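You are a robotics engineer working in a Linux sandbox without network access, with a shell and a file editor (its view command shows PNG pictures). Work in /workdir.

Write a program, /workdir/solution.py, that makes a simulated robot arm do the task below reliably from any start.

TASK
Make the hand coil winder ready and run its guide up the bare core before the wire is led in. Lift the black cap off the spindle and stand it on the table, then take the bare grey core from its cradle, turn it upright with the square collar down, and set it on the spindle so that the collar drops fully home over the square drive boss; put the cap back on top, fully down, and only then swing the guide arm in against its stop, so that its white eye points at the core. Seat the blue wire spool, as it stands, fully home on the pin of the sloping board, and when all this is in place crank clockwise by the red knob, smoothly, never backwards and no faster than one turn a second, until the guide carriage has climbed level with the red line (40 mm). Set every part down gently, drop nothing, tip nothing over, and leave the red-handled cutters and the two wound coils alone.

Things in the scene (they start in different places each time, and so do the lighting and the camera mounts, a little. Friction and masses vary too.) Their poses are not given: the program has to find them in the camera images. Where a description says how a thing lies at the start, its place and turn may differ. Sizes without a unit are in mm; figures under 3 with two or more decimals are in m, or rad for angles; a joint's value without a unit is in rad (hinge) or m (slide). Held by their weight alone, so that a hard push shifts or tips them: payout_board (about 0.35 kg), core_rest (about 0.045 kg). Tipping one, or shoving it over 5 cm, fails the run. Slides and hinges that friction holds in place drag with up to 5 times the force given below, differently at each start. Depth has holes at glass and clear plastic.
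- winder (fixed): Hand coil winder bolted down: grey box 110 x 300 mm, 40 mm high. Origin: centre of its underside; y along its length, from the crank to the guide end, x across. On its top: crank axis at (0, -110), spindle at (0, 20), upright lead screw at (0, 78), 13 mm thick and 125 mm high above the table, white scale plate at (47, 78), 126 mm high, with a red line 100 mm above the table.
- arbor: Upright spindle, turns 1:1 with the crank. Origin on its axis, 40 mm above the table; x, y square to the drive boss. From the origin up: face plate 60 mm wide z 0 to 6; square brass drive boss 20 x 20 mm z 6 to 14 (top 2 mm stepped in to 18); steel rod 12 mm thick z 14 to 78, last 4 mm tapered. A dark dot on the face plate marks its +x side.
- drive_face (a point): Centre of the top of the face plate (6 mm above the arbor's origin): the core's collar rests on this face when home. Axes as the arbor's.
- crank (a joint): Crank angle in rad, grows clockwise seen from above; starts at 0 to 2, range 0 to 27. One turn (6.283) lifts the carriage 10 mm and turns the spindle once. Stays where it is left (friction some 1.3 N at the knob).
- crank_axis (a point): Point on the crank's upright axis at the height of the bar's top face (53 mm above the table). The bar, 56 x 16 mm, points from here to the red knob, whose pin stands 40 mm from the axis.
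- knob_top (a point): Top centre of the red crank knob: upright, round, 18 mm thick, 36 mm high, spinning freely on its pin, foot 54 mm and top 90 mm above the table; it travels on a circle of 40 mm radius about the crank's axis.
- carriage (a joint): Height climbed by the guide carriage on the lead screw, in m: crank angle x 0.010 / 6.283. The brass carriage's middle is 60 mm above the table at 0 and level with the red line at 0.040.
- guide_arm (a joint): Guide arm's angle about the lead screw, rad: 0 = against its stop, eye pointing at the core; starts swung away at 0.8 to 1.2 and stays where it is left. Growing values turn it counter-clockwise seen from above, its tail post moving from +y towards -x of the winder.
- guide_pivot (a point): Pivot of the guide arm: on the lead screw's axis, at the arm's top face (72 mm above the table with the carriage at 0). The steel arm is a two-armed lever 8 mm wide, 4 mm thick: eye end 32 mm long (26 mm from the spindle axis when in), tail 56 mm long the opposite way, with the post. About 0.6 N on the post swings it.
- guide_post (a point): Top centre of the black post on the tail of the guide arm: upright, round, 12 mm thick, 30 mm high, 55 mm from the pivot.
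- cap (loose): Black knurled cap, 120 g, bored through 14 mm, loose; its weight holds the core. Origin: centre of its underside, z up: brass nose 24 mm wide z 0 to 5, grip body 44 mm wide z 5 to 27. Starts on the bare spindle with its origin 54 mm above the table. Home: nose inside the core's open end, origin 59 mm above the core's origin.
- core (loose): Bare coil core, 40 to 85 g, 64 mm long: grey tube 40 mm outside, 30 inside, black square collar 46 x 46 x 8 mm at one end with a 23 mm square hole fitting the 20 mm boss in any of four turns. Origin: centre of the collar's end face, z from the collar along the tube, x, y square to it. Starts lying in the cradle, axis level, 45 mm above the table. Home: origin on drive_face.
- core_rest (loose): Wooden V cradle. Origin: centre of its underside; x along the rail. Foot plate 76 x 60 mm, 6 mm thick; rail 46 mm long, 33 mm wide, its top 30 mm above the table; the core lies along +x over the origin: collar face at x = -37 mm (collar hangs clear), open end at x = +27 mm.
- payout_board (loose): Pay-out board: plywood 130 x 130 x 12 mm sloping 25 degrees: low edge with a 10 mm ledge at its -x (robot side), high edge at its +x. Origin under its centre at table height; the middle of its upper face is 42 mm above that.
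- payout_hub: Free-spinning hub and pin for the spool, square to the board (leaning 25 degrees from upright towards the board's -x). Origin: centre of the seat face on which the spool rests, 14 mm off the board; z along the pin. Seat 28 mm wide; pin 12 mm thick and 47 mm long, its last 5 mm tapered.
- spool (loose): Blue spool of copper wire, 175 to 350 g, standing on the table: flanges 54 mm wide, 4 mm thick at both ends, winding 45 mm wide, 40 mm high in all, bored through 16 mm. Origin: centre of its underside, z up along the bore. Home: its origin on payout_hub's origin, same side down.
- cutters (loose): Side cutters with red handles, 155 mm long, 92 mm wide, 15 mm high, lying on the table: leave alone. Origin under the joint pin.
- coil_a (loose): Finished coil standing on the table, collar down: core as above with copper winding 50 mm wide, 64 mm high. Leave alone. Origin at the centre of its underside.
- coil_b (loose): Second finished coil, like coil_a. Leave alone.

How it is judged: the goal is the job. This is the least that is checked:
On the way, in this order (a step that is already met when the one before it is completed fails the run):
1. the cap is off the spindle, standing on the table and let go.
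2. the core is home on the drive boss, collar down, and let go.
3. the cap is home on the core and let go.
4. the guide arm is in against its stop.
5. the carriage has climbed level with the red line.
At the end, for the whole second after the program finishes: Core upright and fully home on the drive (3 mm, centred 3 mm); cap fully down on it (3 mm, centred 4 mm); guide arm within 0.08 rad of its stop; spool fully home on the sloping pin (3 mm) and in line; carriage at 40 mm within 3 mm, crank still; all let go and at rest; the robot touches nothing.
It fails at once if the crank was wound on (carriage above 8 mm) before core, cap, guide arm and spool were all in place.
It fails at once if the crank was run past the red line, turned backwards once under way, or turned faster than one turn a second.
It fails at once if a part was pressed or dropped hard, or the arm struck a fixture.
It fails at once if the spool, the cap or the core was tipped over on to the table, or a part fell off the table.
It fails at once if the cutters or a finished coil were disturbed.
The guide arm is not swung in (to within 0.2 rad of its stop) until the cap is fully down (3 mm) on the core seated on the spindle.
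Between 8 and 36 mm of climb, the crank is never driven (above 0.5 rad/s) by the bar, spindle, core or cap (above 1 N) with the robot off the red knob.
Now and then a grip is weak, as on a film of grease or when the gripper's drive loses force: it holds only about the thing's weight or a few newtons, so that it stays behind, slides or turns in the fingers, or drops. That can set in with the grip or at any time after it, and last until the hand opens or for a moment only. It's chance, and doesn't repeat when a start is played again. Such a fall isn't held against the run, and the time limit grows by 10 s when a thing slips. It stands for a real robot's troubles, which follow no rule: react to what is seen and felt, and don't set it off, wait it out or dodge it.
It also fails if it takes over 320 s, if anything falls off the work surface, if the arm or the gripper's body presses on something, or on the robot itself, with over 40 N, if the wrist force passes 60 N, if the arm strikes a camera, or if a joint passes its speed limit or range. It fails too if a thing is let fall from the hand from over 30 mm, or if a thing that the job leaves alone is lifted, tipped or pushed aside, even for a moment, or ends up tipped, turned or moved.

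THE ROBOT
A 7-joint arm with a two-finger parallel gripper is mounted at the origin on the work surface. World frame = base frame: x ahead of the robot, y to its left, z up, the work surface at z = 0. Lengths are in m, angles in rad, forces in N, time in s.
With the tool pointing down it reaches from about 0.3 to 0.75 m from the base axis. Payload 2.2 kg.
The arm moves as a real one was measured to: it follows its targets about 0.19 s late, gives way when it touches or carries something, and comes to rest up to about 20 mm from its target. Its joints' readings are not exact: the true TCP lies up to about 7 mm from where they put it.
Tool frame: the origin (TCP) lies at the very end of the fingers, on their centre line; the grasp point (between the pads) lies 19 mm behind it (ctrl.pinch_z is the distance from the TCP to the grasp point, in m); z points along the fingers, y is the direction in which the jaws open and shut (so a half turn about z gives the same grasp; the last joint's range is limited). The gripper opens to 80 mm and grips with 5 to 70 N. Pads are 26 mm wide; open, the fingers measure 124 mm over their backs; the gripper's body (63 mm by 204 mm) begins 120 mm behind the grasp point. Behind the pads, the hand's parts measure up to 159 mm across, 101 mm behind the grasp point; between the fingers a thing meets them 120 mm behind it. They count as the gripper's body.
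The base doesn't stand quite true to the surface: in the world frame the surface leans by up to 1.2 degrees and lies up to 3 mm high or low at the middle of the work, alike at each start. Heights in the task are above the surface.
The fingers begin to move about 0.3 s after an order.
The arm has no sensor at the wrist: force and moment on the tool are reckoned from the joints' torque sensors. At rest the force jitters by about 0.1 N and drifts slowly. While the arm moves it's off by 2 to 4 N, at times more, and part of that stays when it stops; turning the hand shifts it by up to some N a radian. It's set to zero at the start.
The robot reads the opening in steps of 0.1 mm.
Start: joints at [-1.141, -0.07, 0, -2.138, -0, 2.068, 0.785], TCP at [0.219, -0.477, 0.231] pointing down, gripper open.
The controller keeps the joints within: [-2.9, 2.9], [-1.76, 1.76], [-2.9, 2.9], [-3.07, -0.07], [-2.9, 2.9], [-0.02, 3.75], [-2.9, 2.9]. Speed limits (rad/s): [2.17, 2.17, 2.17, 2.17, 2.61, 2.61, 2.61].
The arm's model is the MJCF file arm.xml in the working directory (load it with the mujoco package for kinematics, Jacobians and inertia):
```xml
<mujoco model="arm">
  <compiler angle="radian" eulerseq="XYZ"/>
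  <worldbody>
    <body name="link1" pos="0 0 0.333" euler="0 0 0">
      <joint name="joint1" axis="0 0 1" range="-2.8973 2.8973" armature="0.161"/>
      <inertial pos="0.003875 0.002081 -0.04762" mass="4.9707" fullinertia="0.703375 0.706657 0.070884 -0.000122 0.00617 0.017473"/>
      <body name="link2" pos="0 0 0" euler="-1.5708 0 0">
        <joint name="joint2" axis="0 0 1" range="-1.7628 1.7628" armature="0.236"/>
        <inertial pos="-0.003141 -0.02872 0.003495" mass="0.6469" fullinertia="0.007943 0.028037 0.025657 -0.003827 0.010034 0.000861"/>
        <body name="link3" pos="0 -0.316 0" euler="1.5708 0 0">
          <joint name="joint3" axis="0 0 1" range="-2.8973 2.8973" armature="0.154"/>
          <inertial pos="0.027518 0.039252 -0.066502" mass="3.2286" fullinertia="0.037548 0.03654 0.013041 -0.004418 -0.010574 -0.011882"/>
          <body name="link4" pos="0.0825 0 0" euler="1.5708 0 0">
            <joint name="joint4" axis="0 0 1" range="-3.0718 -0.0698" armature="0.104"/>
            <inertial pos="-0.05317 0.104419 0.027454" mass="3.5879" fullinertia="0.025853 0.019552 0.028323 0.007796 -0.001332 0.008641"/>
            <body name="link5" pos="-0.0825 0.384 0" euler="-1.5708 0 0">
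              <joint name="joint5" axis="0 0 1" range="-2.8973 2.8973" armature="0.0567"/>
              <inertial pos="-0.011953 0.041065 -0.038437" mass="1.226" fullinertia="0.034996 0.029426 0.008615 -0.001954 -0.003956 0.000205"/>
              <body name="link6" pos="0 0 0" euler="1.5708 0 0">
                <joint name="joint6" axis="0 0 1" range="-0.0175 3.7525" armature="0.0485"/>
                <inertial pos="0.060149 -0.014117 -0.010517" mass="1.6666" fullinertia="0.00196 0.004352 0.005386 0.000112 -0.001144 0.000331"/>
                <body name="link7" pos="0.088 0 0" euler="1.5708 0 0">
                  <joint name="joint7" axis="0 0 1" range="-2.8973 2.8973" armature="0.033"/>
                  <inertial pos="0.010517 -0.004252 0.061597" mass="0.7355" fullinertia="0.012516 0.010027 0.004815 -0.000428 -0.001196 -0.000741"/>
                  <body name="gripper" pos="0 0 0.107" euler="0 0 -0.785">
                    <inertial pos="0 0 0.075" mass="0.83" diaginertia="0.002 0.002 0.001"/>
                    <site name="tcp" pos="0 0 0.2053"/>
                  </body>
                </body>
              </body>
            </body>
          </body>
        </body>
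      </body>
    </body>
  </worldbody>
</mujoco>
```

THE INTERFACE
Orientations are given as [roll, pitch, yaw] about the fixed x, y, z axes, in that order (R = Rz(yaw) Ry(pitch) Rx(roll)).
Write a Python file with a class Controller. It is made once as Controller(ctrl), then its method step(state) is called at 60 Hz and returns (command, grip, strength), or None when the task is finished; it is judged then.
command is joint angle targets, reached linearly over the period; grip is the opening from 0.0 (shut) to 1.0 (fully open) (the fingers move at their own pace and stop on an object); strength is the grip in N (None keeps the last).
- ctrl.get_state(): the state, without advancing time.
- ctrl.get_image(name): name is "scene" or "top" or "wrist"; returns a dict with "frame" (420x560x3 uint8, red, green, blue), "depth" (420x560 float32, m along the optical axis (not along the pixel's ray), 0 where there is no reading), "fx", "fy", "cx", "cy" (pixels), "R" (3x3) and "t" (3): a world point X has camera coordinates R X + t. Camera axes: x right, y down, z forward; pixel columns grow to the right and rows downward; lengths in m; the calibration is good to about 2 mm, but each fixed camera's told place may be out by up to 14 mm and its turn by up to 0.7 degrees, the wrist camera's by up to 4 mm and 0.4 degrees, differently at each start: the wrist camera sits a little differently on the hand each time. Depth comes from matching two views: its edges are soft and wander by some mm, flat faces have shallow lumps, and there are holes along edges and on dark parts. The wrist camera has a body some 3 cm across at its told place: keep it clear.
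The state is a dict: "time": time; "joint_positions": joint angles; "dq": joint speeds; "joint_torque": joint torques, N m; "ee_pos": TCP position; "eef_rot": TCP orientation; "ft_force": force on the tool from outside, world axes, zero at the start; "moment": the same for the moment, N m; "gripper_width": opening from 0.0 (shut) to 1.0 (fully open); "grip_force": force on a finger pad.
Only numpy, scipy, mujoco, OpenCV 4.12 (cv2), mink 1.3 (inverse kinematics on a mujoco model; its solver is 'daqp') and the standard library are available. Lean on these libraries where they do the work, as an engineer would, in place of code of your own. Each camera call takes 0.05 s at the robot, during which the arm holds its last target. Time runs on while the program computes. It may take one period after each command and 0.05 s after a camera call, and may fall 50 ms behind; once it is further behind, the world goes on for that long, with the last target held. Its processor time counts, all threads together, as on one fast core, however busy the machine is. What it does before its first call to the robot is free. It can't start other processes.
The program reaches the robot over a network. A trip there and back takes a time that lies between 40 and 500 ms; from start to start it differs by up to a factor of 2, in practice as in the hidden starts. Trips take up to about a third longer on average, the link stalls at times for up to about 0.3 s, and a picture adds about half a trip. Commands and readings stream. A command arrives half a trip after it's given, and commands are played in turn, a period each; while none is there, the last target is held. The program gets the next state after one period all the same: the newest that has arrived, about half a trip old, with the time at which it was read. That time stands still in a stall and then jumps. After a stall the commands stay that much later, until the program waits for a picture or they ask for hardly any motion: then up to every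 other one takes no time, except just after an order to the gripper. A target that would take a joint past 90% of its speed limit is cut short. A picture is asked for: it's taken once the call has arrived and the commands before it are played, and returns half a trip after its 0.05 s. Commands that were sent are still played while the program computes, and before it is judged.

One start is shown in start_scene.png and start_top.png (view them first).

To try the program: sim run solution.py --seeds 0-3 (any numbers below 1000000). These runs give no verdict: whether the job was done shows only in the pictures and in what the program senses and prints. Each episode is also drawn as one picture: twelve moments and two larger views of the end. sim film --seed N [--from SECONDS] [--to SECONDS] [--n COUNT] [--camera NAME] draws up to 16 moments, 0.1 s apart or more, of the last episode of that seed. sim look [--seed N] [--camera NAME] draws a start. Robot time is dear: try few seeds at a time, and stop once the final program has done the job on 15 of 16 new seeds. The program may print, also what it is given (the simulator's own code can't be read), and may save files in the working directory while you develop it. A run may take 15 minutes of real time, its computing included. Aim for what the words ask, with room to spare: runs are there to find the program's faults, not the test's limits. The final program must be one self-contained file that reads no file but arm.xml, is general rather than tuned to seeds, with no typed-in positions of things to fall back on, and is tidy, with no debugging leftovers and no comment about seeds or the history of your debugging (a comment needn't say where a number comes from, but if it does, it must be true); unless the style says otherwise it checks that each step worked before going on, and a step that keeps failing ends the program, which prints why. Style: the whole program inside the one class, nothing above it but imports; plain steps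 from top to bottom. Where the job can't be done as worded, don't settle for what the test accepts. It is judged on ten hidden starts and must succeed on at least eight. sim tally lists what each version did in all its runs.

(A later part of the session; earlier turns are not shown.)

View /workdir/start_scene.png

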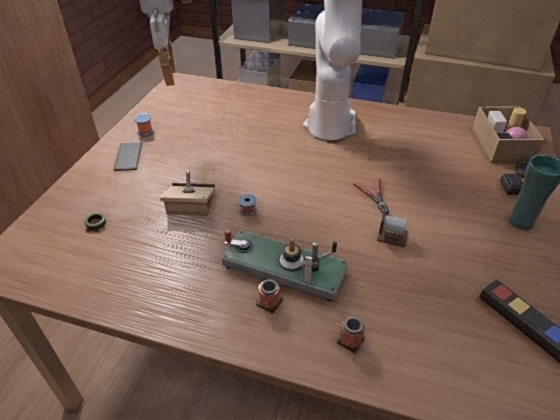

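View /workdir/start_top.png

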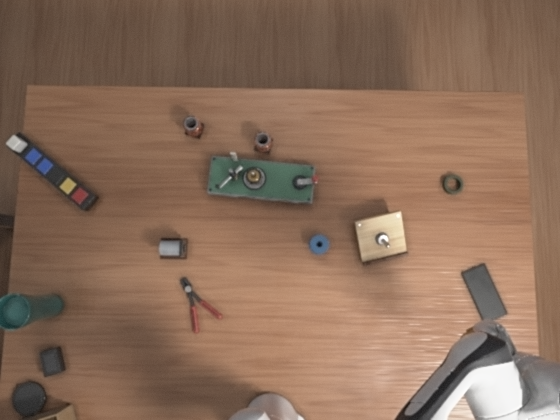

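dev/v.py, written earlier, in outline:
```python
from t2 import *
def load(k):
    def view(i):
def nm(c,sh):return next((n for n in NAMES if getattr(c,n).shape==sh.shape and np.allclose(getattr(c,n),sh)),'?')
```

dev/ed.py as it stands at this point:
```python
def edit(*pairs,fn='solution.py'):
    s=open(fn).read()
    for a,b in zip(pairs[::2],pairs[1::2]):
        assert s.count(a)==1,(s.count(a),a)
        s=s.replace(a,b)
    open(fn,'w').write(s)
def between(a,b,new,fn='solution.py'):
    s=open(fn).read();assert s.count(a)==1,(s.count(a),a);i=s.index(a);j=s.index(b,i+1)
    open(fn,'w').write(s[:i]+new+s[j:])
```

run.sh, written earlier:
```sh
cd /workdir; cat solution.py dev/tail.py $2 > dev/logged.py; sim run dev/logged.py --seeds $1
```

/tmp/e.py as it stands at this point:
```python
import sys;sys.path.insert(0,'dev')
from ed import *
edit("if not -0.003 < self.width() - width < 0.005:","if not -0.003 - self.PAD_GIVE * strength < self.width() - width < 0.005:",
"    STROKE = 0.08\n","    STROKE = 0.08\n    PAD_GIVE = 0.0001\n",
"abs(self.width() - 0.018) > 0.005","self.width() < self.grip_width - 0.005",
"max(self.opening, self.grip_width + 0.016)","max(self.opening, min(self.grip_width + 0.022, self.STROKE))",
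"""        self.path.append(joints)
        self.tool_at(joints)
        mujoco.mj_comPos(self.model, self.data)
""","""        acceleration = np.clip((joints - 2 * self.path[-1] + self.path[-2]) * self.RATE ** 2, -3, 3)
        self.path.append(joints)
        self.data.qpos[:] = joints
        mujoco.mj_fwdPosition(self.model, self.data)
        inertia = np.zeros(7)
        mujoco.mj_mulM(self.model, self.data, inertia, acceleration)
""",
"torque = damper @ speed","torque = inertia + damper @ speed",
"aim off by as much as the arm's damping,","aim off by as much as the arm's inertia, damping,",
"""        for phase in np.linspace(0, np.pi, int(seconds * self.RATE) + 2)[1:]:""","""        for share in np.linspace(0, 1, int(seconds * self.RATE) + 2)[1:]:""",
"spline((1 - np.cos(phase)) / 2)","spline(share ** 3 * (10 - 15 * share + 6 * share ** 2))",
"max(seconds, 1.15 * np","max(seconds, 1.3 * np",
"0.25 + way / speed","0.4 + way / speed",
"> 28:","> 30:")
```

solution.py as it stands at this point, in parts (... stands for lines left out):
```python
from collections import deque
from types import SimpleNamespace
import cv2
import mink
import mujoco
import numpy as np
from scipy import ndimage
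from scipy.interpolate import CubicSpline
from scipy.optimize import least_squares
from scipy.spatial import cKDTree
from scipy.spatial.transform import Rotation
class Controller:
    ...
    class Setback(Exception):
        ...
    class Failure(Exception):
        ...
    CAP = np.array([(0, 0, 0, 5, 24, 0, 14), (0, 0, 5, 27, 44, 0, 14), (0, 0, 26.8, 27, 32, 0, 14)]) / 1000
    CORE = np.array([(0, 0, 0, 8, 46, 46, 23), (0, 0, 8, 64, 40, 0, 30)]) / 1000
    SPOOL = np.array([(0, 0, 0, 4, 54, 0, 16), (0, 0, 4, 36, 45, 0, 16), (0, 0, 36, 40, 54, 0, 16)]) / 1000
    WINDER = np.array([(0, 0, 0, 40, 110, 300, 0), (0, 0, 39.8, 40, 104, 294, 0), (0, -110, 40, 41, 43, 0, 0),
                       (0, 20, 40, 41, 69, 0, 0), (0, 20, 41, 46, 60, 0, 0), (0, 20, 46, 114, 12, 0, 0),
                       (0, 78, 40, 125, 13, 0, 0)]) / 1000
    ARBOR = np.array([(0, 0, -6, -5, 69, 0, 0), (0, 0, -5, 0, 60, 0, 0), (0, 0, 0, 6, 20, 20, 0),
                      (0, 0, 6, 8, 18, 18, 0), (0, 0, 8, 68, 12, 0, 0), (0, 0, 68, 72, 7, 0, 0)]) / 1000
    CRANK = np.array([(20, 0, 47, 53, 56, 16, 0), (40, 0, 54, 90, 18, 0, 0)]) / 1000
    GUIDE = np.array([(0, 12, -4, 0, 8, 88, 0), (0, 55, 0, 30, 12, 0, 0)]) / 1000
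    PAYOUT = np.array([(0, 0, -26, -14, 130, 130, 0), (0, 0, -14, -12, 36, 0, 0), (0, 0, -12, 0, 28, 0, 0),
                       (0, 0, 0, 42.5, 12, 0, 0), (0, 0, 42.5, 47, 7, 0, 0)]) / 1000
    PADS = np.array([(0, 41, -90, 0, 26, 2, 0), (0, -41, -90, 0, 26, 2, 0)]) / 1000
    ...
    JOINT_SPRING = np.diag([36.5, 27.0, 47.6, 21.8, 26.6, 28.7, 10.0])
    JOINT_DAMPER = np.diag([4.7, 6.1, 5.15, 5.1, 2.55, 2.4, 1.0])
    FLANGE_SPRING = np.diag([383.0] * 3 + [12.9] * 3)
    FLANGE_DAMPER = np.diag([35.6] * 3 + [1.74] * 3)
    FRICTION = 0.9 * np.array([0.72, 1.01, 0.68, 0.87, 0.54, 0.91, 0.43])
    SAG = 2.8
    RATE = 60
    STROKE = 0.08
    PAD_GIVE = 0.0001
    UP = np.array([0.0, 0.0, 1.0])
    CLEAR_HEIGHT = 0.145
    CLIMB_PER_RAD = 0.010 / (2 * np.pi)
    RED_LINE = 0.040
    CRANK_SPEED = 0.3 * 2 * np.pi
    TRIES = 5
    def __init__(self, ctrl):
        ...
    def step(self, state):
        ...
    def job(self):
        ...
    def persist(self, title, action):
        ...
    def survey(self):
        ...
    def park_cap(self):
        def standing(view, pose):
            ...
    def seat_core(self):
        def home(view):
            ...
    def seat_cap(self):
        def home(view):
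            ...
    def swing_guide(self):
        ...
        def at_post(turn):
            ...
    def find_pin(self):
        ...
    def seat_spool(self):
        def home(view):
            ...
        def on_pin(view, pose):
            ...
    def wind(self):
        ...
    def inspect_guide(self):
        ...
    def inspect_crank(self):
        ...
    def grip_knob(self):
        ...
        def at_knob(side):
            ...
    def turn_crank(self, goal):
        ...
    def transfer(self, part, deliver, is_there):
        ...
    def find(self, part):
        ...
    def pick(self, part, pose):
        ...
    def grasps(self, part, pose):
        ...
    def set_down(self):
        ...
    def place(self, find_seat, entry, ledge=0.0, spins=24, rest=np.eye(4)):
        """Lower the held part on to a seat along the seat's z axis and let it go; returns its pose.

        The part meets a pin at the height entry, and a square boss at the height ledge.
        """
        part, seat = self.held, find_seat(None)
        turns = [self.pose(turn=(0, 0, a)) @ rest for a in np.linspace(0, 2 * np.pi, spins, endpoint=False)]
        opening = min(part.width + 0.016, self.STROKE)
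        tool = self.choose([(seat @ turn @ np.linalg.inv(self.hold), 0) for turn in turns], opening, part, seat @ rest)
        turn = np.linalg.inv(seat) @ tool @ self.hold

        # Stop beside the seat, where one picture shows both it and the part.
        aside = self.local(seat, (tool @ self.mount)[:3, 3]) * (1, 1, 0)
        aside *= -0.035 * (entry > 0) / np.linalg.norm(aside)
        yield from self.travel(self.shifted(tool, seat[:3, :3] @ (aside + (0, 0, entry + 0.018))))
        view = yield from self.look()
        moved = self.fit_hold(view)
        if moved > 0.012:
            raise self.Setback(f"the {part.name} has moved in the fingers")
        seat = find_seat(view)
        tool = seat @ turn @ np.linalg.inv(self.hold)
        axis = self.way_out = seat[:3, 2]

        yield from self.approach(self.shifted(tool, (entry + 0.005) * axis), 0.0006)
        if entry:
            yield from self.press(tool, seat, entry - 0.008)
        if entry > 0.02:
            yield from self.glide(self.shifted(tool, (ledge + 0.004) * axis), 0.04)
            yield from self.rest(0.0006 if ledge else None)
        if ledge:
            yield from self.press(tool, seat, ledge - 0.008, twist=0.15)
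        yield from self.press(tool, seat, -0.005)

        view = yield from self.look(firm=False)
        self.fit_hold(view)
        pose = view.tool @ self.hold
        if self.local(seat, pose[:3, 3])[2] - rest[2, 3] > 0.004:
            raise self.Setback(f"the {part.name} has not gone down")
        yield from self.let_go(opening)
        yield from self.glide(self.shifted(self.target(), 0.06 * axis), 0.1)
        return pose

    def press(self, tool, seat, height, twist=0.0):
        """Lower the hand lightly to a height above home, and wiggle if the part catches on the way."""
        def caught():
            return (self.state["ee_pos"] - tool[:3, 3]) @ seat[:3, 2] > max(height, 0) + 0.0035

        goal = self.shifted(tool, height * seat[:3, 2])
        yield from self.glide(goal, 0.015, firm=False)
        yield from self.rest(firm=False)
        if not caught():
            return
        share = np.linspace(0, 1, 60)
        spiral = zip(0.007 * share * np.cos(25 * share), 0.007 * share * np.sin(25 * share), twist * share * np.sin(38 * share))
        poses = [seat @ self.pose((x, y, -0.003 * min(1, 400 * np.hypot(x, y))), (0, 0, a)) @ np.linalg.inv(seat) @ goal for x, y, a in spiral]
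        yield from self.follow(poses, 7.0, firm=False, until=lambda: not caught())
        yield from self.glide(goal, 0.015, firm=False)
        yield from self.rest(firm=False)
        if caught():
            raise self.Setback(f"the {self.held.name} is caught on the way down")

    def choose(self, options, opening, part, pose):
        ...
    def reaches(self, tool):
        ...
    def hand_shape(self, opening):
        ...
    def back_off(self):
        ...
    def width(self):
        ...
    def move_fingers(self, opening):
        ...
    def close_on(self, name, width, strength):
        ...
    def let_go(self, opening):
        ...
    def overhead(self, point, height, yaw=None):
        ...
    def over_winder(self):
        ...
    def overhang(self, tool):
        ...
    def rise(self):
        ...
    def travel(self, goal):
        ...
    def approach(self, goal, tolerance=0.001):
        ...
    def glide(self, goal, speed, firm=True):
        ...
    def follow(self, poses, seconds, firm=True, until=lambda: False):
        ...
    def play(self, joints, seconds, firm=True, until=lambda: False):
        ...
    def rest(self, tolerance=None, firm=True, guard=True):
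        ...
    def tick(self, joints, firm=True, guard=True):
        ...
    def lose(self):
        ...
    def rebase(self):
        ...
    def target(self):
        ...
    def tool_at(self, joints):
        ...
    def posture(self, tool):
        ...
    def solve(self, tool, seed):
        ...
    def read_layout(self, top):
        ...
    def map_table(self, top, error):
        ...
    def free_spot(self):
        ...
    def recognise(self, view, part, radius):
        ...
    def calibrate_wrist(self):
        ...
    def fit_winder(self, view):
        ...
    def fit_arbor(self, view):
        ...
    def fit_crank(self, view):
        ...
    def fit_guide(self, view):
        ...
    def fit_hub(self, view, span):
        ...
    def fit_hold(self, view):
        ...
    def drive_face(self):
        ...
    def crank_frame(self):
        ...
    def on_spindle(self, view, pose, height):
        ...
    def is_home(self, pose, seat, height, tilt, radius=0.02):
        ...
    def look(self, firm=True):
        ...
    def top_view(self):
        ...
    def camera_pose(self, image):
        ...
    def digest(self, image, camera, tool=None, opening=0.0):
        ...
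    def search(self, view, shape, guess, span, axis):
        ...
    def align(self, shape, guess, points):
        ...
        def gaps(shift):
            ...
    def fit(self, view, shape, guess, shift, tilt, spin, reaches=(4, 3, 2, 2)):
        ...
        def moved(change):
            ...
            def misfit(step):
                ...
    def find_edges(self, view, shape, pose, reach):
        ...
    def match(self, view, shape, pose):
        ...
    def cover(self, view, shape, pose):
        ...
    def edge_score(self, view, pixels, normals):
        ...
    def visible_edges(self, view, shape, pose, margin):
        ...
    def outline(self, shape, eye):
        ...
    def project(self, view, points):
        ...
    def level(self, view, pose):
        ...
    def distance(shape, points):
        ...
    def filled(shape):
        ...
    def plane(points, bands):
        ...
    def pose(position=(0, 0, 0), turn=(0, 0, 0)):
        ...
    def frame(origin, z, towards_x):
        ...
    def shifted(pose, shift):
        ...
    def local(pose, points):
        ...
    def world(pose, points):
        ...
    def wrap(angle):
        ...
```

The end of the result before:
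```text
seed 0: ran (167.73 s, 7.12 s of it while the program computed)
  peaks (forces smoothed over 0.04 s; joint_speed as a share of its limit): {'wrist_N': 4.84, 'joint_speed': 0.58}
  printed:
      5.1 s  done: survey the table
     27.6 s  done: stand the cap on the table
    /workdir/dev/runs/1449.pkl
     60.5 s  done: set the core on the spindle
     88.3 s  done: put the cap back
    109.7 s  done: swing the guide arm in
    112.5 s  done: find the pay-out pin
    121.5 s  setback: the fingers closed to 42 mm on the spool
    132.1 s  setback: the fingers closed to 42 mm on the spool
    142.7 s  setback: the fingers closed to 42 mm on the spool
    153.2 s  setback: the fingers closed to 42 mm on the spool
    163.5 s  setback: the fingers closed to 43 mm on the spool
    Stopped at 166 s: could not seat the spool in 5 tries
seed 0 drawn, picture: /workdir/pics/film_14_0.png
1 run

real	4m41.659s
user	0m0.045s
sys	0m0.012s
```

```bash
cd /workdir; python dev/v.py 1449 fip 0 125
```

View /workdir/dev/pl.png

View /workdir/dev/m2.png

View /workdir/dev/m.png

```text
 2   4.9 WINDER fit_winder sc 0.70 [620.6  30.3   2. ] [-0.026  0.014  1.   ] yaw -0.155 
 2   4.9 CRANK  fit_crank  sc 0.48 [603.8 -78.9   3.1] [-0.026  0.014  1.   ] yaw -1.054 
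 3   7.2 CAP    recognise  sc 0.76 [621.8  51.3  55.4] [-0.025  0.006  1.   ] yaw -0.000 
 4  10.7 CAP    pick       sc 0.76 [621.   50.6  55.4] [-0.024  0.01   1.   ] yaw -0.000 
 5  17.3 CAP    fit_hold   sc 0.79 [618.5  51.4 146.6] [-0.022  0.015  1.   ] yaw -0.070 ('hand', array([-0.1, -0.4,  6.9]), array([ 0.004,  0.   , -1.   ]))
 6  20.7 CAP    fit_hold   sc 0.78 [492.8  54.3  17.2] [-0.02   0.012  1.   ] yaw -0.012 ('hand', array([ 0.1, -0.5,  6.8]), array([-0.001,  0.004, -1.   ]))
 7  24.5 CAP    fit_hold   sc 0.78 [495.5  53.8  -0.6] [-0.028  0.008  1.   ] yaw 0.064 ('hand', array([ 0.3, -0.5,  6.8]), array([-0.012,  0.003, -1.   ]))
 8  27.6 CAP    transfer   sc 0.73 [495.9  53.3  -0.4] [-0.021  0.014  1.   ] yaw 0.064 
 9  31.3 CORE   recognise  sc 0.75 [470.4 198.4  41.5] [ 0.039  0.999 -0.011] yaw 3.103 
10  34.8 CORE   pick       sc 0.79 [468.7 199.4  38.6] [ 0.039  0.999 -0.004] yaw 3.103 
11  42.0 CORE   fit_hold   sc 0.70 [465.6 200.4 173.9] [ 0.034  0.999 -0.002] yaw 3.108 ('hand', array([-30.2,  -0. ,   8. ]), array([ 0.75 , -0.005, -0.661]))
12  46.1 CORE   fit_hold   sc 0.71 [607.9  84.3 137.7] [-0.032  0.018  0.999] yaw -2.630 ('hand', array([-30.5,   0. ,   7.8]), array([ 0.755, -0.007, -0.655]))
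12  46.1 WINDER fit_winder sc 0.67 [617.2  24.9  -0.3] [-0.015  0.033  0.999] yaw -0.147 
12  46.1 ARBOR  fit_arbor  sc 0.67 [619.4  46.5  45. ] [-0.015  0.033  0.999] yaw -1.066 
13  57.3 CORE   fit_hold   sc 0.69 [619.4  46.8  43.5] [-0.019  0.036  0.999] yaw -2.634 ('hand', array([-30.7,   0. ,   7.8]), array([ 0.758, -0.007, -0.652]))
14  60.3 CORE   transfer   sc 0.76 [619.5  46.1  43.9] [-0.018  0.031  0.999] yaw -2.619 
14  60.3 WINDER fit_winder sc 0.62 [617.1  25.9  -1.3] [-0.017  0.035  0.999] yaw -0.154 
15  64.1 CAP    recognise  sc 0.80 [497.1  52.   -0.4] [-0.02   0.008  1.   ] yaw 0.002 
16  67.4 CAP    pick       sc 0.75 [496.7  52.6  -0.4] [-0.022  0.016  1.   ] yaw 0.002 
17  75.0 CAP    fit_hold   sc 0.78 [492.4  55.1 147.4] [-0.021  0.024  0.999] yaw -0.017 ('hand', array([ 1.1, -0.4,  6.7]), array([ 0.003,  0.007, -1.   ]))
18  77.5 CAP    fit_hold   sc 0.76 [631.4  18.7 135.6] [-0.011  0.028  1.   ] yaw -0.880 ('hand', array([ 1.2, -0.5,  6.9]), array([-0.004,  0.011, -1.   ]))
18  77.5 WINDER fit_winder sc 0.67 [620.1  28.4   1.4] [-0.023  0.023  0.999] yaw -0.147 
19  85.0 CAP    fit_hold   sc 0.76 [619.7  50.8 106.4] [-0.019  0.009  1.   ] yaw -0.901 ('hand', array([ 1.4, -0.5,  6.5]), array([-0.017,  0.014, -1.   ]))
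20  88.1 CAP    transfer   sc 0.78 [620.3  50.3 106.5] [-0.017  0.014  1.   ] yaw -0.901 
20  88.1 WINDER fit_winder sc 0.69 [620.4  27.2   1.8] [-0.023  0.023  0.999] yaw -0.149 
21  91.8 WINDER fit_winder sc 0.66 [620.2  30.6   2. ] [-0.025  0.014  1.   ] yaw -0.152 
21  91.8 GUIDE  fit_guide  sc 0.81 [630.3 108.5  74.4] [-0.025  0.014  1.   ] yaw 1.005 
22  96.9 WINDER fit_winder sc 0.56 [621.1  28.    2.7] [-0.027  0.023  0.999] yaw -0.151 
23 109.7 WINDER fit_winder sc 0.68 [620.3  30.4   1.9] [-0.026  0.014  1.   ] yaw -0.155 
23 109.7 GUIDE  fit_guide  sc 0.81 [630.3 108.6  74.2] [-0.026  0.014  1.   ] yaw -0.152 
24 112.5 PAYOUT fit_hub    sc 0.80 [ 496.4 -259.2   59.6] [-0.419  0.145  0.896] yaw -0.296 
25 114.7 SPOOL  recognise  sc 0.77 [ 432.5 -136.8    1.9] [-0.03   0.018  0.999] yaw -0.152 
26 117.7 SPOOL  pick       sc 0.65 [ 432.2 -137.1    0.5] [-0.027  0.024  0.999] yaw -0.152
```

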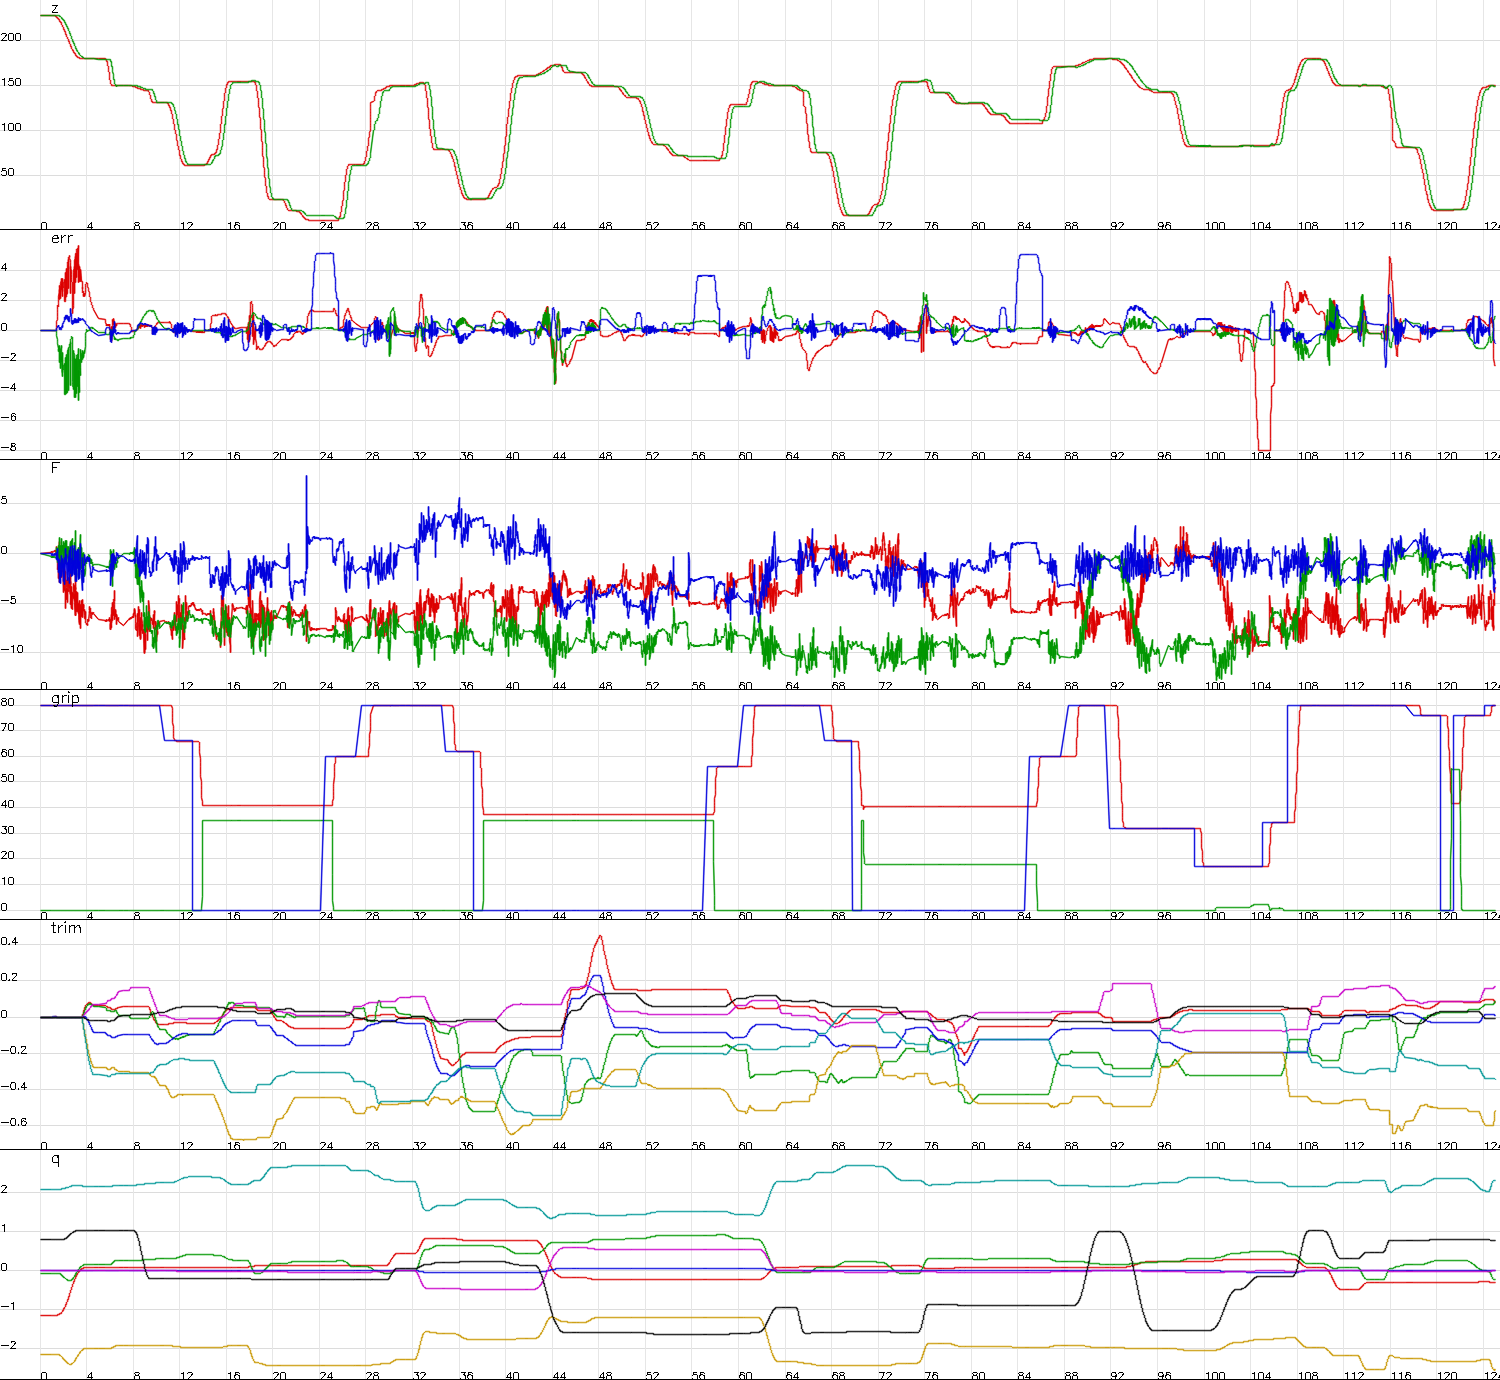

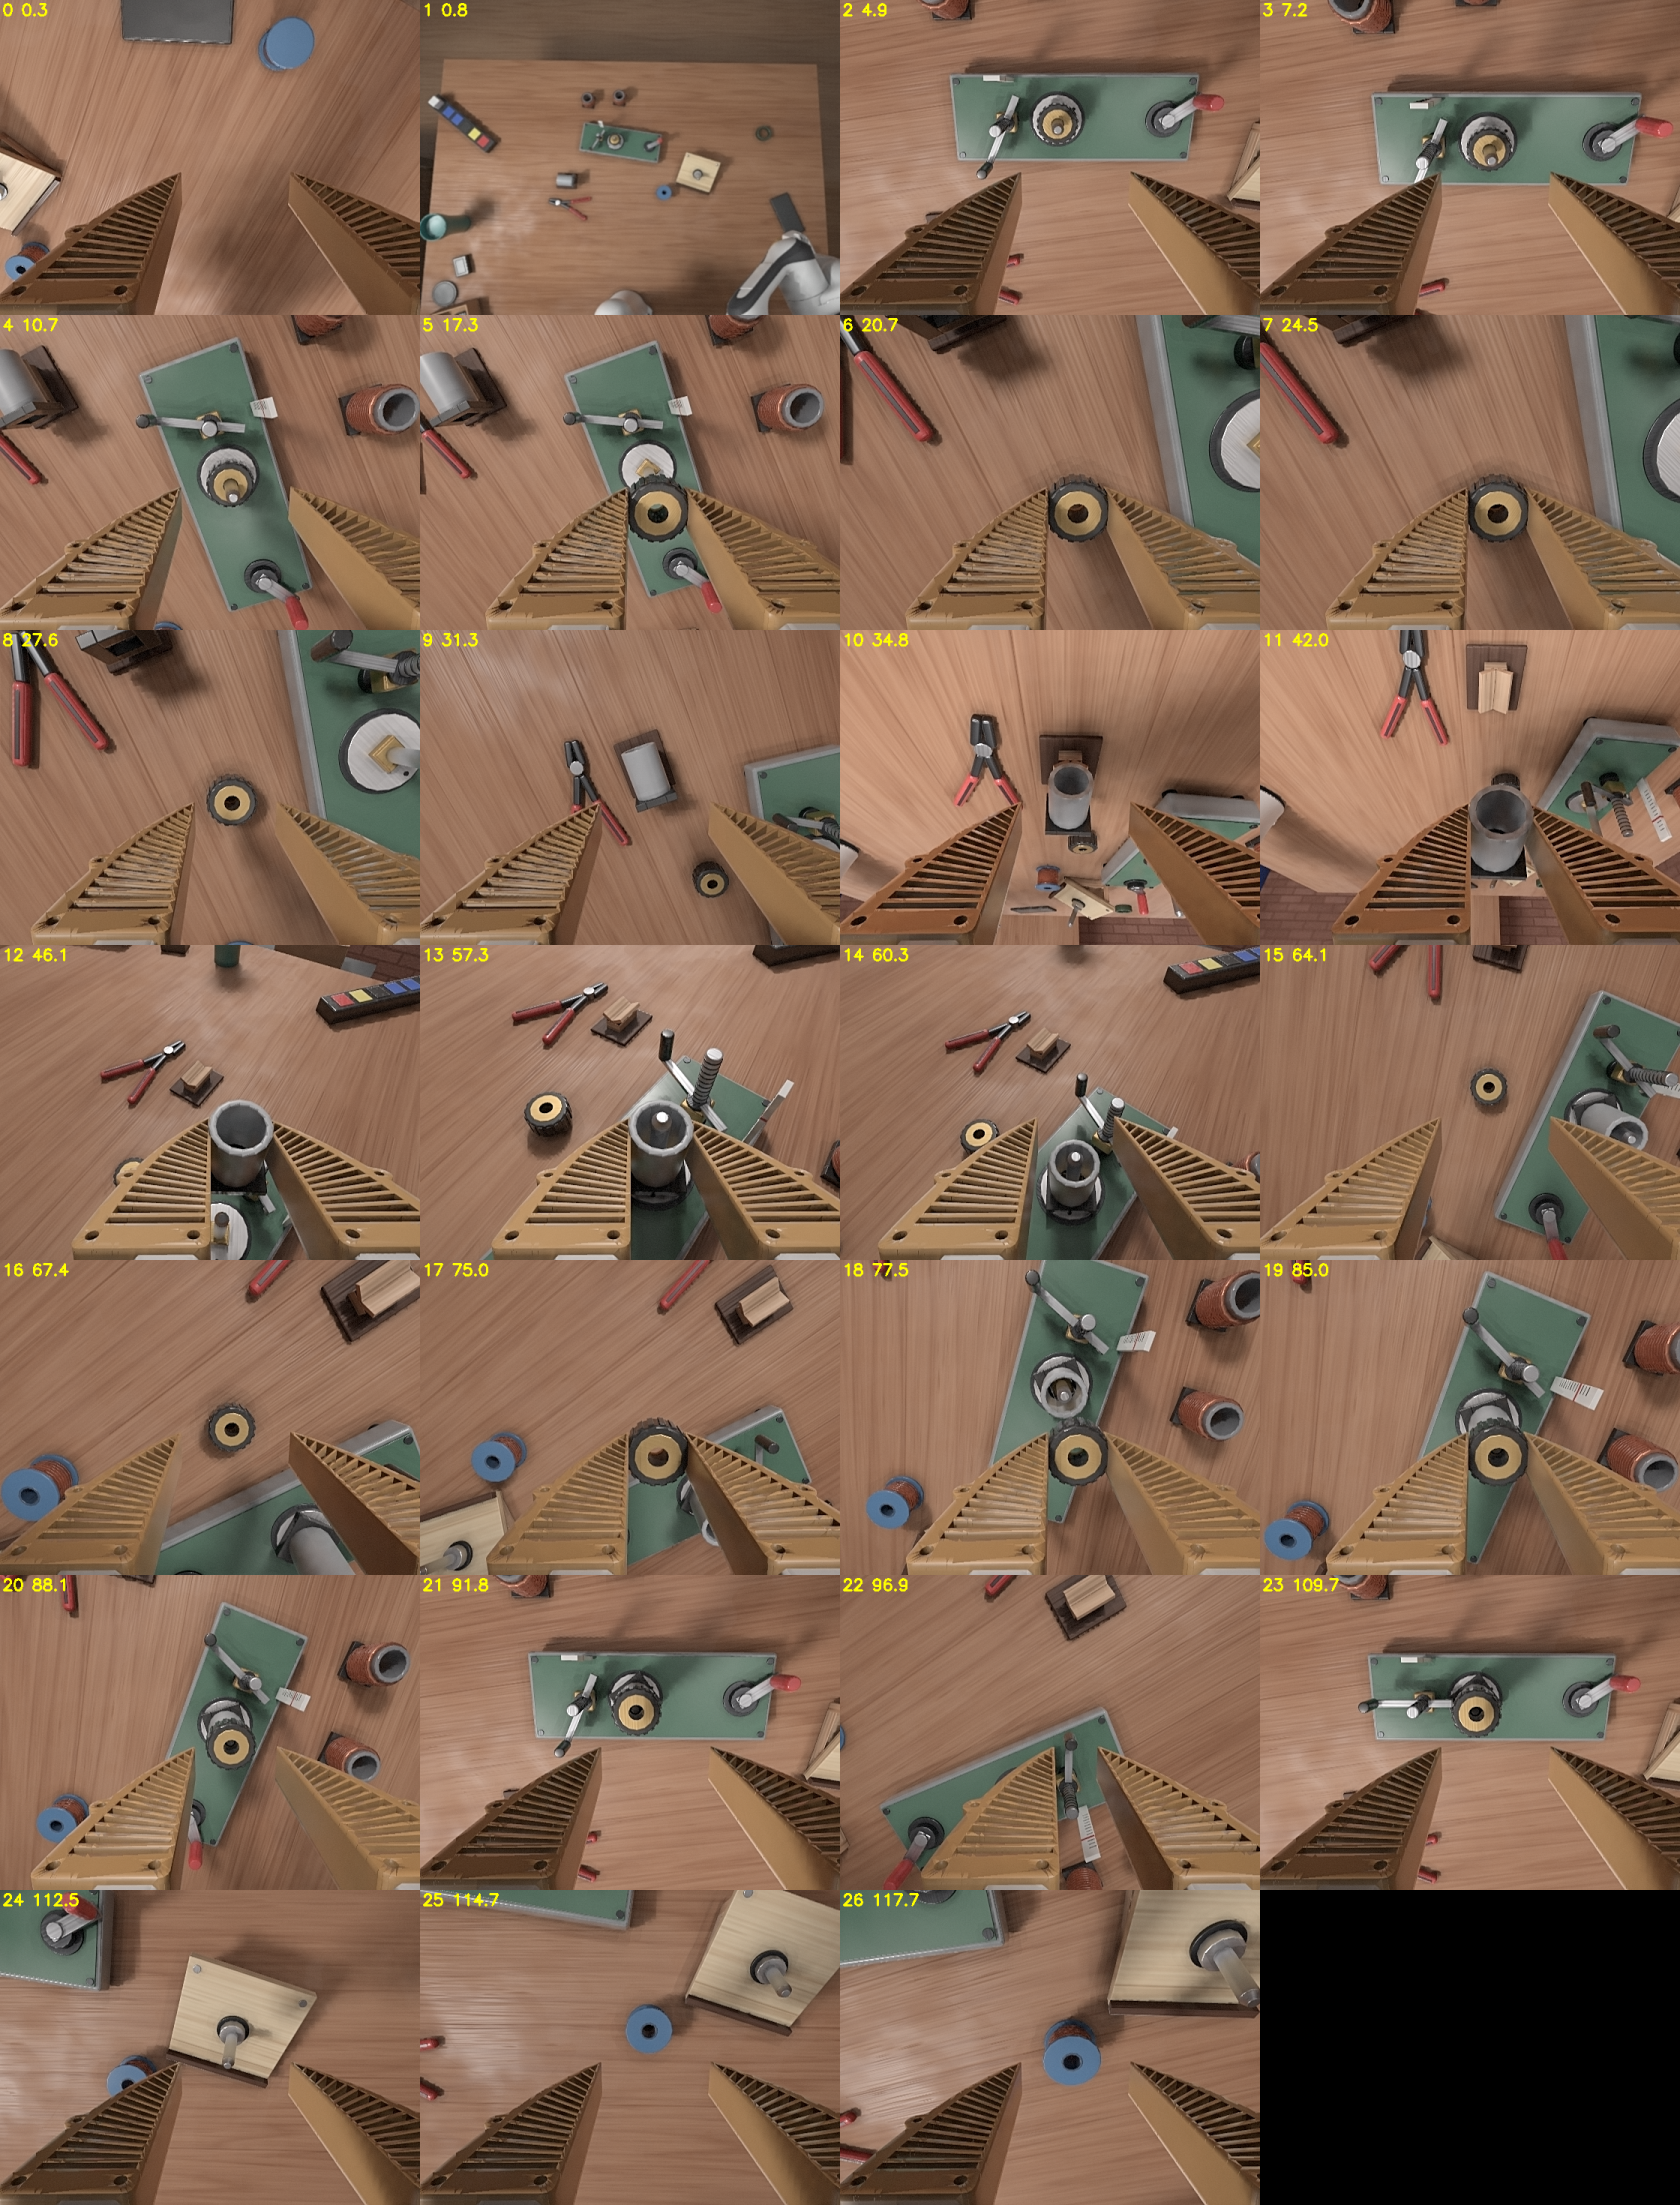

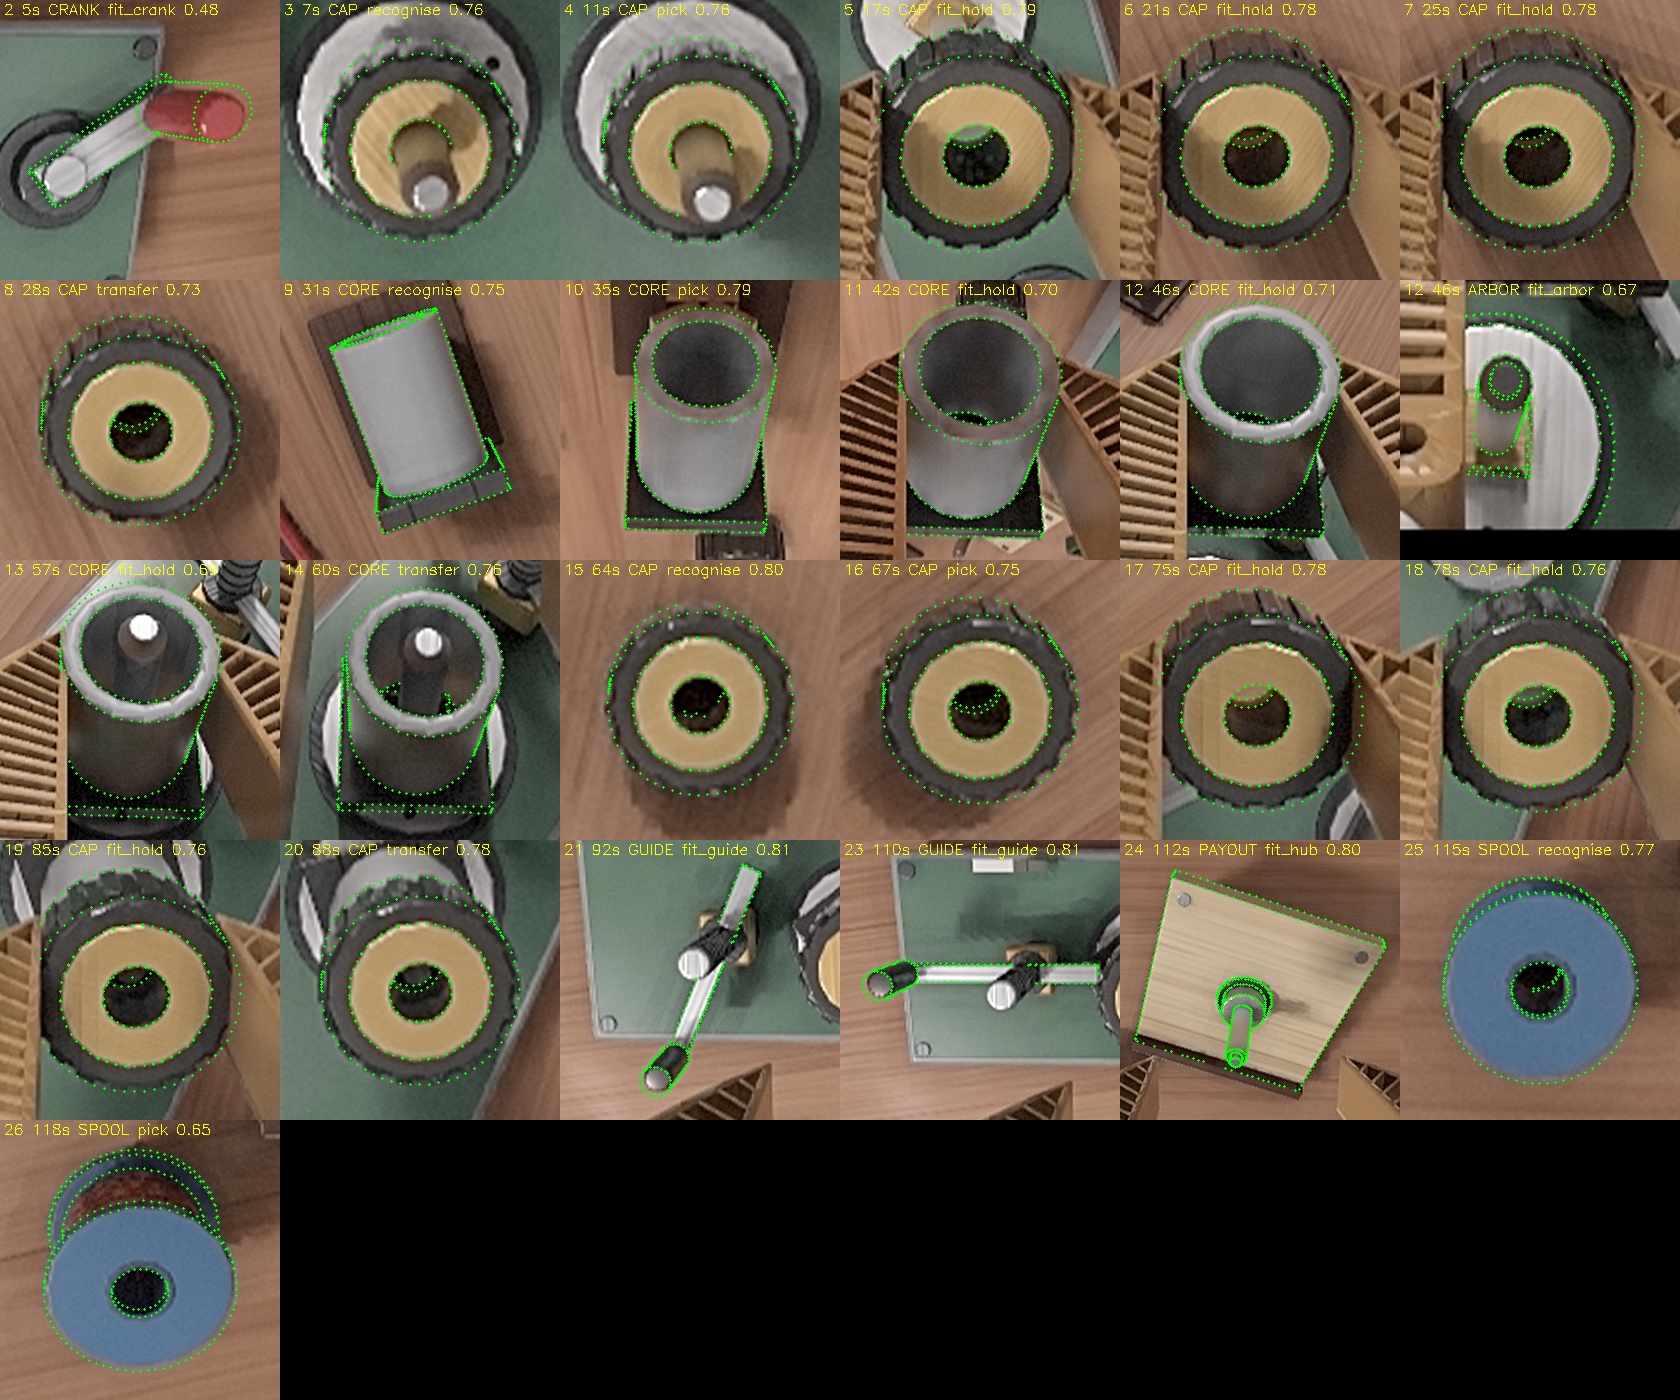

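```bash
cd /workdir; sim film --seed 0 --from 120 --to 122.2 --n 6 --camera wrist; python - <<'E'
import sys;sys.path.insert(0,'dev')
from v import *
L,c,view=load(1449)
for a,b in((69.9,70.9),(120.6,121.6)):
  for l in L['log'][::3]:
    s=l[0]
    if a<s['time']<b:print(round(s['time'],2),round(s['gripper_width']*80,1),round(s['grip_force'],1),s['ft_force'],s['ee_pos']*1e3)
E
```

```text
picture: /workdir/pics/part_0_0.png
69.93 65.9 0.0 [-0.0755 -9.1325 -2.2278] [496.4006  52.6535   6.1821]
69.98 65.9 0.0 [-0.3974 -9.1121 -2.2164] [496.4183  52.6701   6.1697]
70.03 65.9 0.0 [-0.3246 -9.0638 -2.1922] [496.4378  52.6614   6.1585]
70.07 65.9 0.0 [-0.1891 -8.9552 -2.4399] [496.441   52.6835   6.1466]
70.13 65.9 0.0 [ 0.0754 -8.8184 -2.4751] [496.4842  52.6783   6.1495]
70.17 65.9 0.0 [-0.0656 -8.9847 -2.3808] [496.488   52.6792   6.1395]
70.23 65.9 0.0 [-0.1644 -9.2695 -2.4529] [496.5083  52.683    6.1414]
70.27 65.9 0.0 [-0.1292 -9.34   -2.3877] [496.5256  52.6833   6.1462]
70.33 64.9 0.0 [-0.1297 -9.267  -2.2889] [496.5225  52.6898   6.1431]
70.38 61.3 0.0 [-0.1341 -9.2275 -2.1717] [496.5219  52.6849   6.1433]
70.42 56.8 0.0 [-0.1367 -9.2573 -2.2078] [496.5319  52.6753   6.1471]
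70.47 52.0 0.0 [-0.0592 -9.1232 -2.2106] [496.5087  52.68     6.1324]
70.53 46.3 0.0 [-0.036  -9.0231 -2.2478] [496.5289  52.6778   6.1418]
70.58 42.2 6.2 [-0.1827 -9.5988 -1.9664] [496.5423  52.6871   6.1486]
70.62 40.8 35.0 [ 0.037  -9.4183 -1.7496] [496.5454  52.693    6.1437]
70.67 40.8 35.0 [-0.0646 -9.5344 -1.7199] [496.5407  52.6935   6.1371]
70.73 40.8 35.0 [-0.0435 -9.4494 -1.6362] [496.5429  52.7007   6.1441]
70.78 39.7 22.3 [-0.0756 -9.5595 -1.7126] [496.5589  52.6938   6.1507]
70.83 40.2 18.5 [-0.1563 -9.5807 -1.7255] [496.5453  52.6886   6.1464]
70.88 40.3 17.8 [-0.1103 -9.6592 -1.7213] [496.5476  52.6711   6.1464]
120.64 76.0 0.0 [-5.2015 -0.9549 -0.2139] [ 427.1774 -135.5516   12.3481]
120.69 76.0 0.0 [-5.2721 -0.969  -0.1223] [ 427.1745 -135.5458   12.3423]
120.72 76.0 0.0 [-5.2338 -1.072  -0.1073] [ 427.173  -135.5382   12.3454]
120.79 76.0 0.0 [-5.2292 -1.1338 -0.1445] [ 427.1677 -135.5373   12.3372]
120.83 76.0 0.0 [-5.2283 -1.0038 -0.1565] [ 427.1777 -135.5358   12.3444]
120.88 75.6 0.0 [-5.3319 -1.1422 -0.0979] [ 427.1747 -135.518    12.3378]
120.94 72.0 0.0 [-5.3337 -1.0567 -0.0738] [ 427.1782 -135.5324   12.3451]
120.98 68.3 0.0 [-5.3419 -1.1137 -0.101 ] [ 427.1761 -135.5227   12.3384]
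121.03 63.7 0.0 [-5.2799 -1.1785 -0.0246] [ 427.1812 -135.5277   12.3435]
121.09 58.0 0.0 [-5.3137 -1.1141 -0.0389] [ 427.1747 -135.5256   12.3404]
121.14 52.9 0.5 [-5.2409 -0.9064 -0.0845] [ 427.1757 -135.5266   12.3457]
121.19 48.2 12.2 [-5.5053 -1.1273 -0.1155] [ 427.1931 -135.4733   12.3457]
121.24 43.5 40.7 [-5.6237 -1.6237 -0.0571] [ 427.1822 -135.5133   12.3474]
121.28 41.7 55.0 [-5.3299 -1.2123 -0.149 ] [ 427.1752 -135.5495   12.3437]
121.33 41.7 55.0 [-5.3552 -1.2879 -0.1672] [ 427.1648 -135.5518   12.3421]
121.39 41.7 55.0 [-5.3341 -1.3053 -0.0938] [ 427.157  -135.5479   12.3338]
121.44 41.7 55.0 [-5.2981 -1.2511 -0.0396] [ 427.1548 -135.5538   12.3308]
121.48 41.7 55.0 [-5.3339 -1.2261 -0.0504] [ 427.1681 -135.5513   12.3447]
121.53 41.7 55.0 [-5.3444 -1.2244 -0.0498] [ 427.1676 -135.5422   12.3363]
121.58 41.7 55.0 [-5.3482 -1.2618 -0.1033] [ 427.1586 -135.5362   12.3333]
```

View /workdir/pics/part_0_0.png

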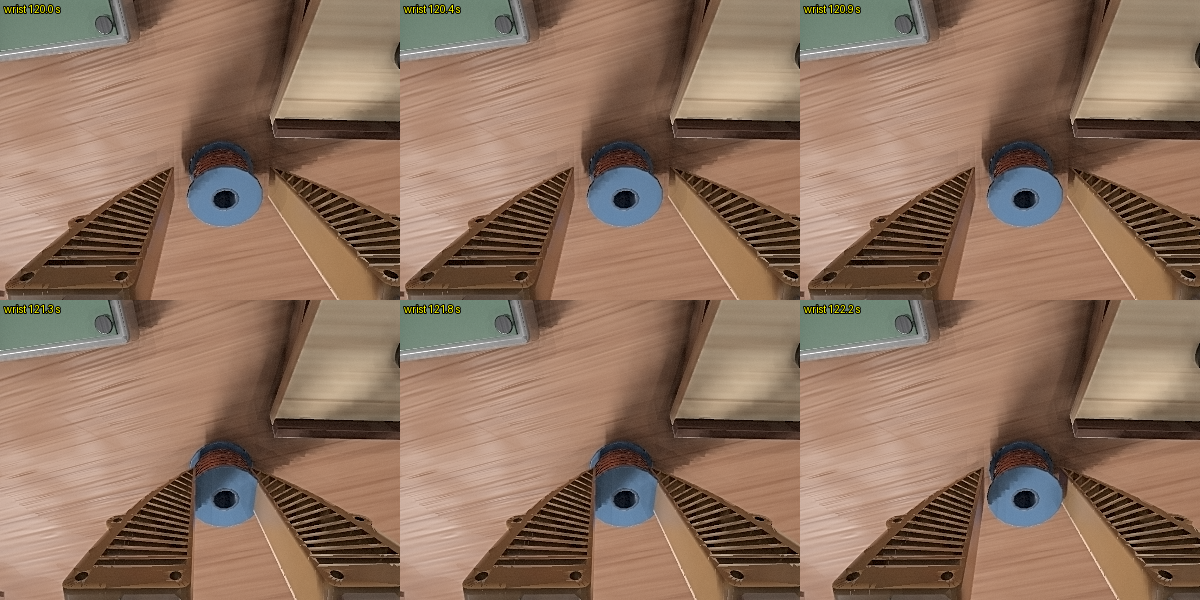

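```bash
cd /workdir; cat > /tmp/e.py <<'E'
import sys;sys.path.insert(0,'dev')
from ed import *
edit("if not -0.003 - self.PAD_GIVE * strength < self.width() - width < 0.005:","if not 0.65 * width < self.width() < width + 0.005:",
"    PAD_GIVE = 0.0001\n","",
"""        aside = self.local(seat, (tool @ self.mount)[:3, 3]) * (1, 1, 0)
        aside *= -0.035 * (entry > 0) / np.linalg.norm(aside)
        yield from self.travel(self.shifted(tool, seat[:3, :3] @ (aside + (0, 0, entry + 0.018))))
""","""        camera = self.local(seat, (tool @ self.mount)[:3, 3]) * (1, 1, 0)
        aside = -0.028 * seat[:3, :3] @ camera / np.linalg.norm(camera) - 0.010 * tool[:3, 1]
        yield from self.travel(self.shifted(tool, aside * (entry > 0) + (entry + 0.018) * seat[:3, 2]))
""",
"""        yield from self.glide(goal, 0.015, firm=False)
        yield from self.rest(firm=False)
        if not caught():""","""        yield from self.glide(goal, 0.008, firm=False)
        yield from self.rest(firm=False)
        if not caught():""",
"(entry + 0.005) * axis","(entry + 0.004) * axis",
"self.press(tool, seat, entry - 0.008)","self.press(tool, seat, entry - 0.009)",
"self.press(tool, seat, ledge - 0.008, twist=0.15)","self.press(tool, seat, 0.001, twist=0.15)",
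"max(height, 0) + 0.0035","max(height, 0) + 0.003",
"yield from self.press(tool, seat, -0.005)","yield from self.press(tool, seat, -0.004)",
)
E
python /tmp/e.py; time sh dev/run.sh 1-2
```

```text
seed 1: ran (172.9 s, 7.17 s of it while the program computed)
  peaks (forces smoothed over 0.04 s; joint_speed as a share of its limit): {'wrist_N': 6.96, 'joint_speed': 0.55}
  printed:
      5.1 s  done: survey the table
     27.1 s  done: stand the cap on the table
    /workdir/dev/runs/44060.pkl
     59.5 s  done: set the core on the spindle
     85.5 s  done: put the cap back
    106.1 s  done: swing the guide arm in
    109.1 s  done: find the pay-out pin
    138.5 s  done: seat the spool
    171.1 s  done: crank up to the red line
seed 2: ran (170.07 s, 6.87 s of it while the program computed)
  peaks (forces smoothed over 0.04 s; joint_speed as a share of its limit): {'wrist_N': 5.62, 'joint_speed': 0.62}
  printed:
      4.7 s  done: survey the table
     26.8 s  done: stand the cap on the table
    /workdir/dev/runs/20529.pkl
     59.9 s  done: set the core on the spindle
     87.2 s  done: put the cap back
    108.6 s  done: swing the guide arm in
    111.1 s  done: find the pay-out pin
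    139.2 s  done: seat the spool
    168.2 s  done: crank up to the red line
seed 1 drawn, picture: /workdir/pics/film_16_1.png
seed 2 drawn, picture: /workdir/pics/film_16_2.png
2 run

real	4m43.367s
user	0m0.034s
sys	0m0.011s
```

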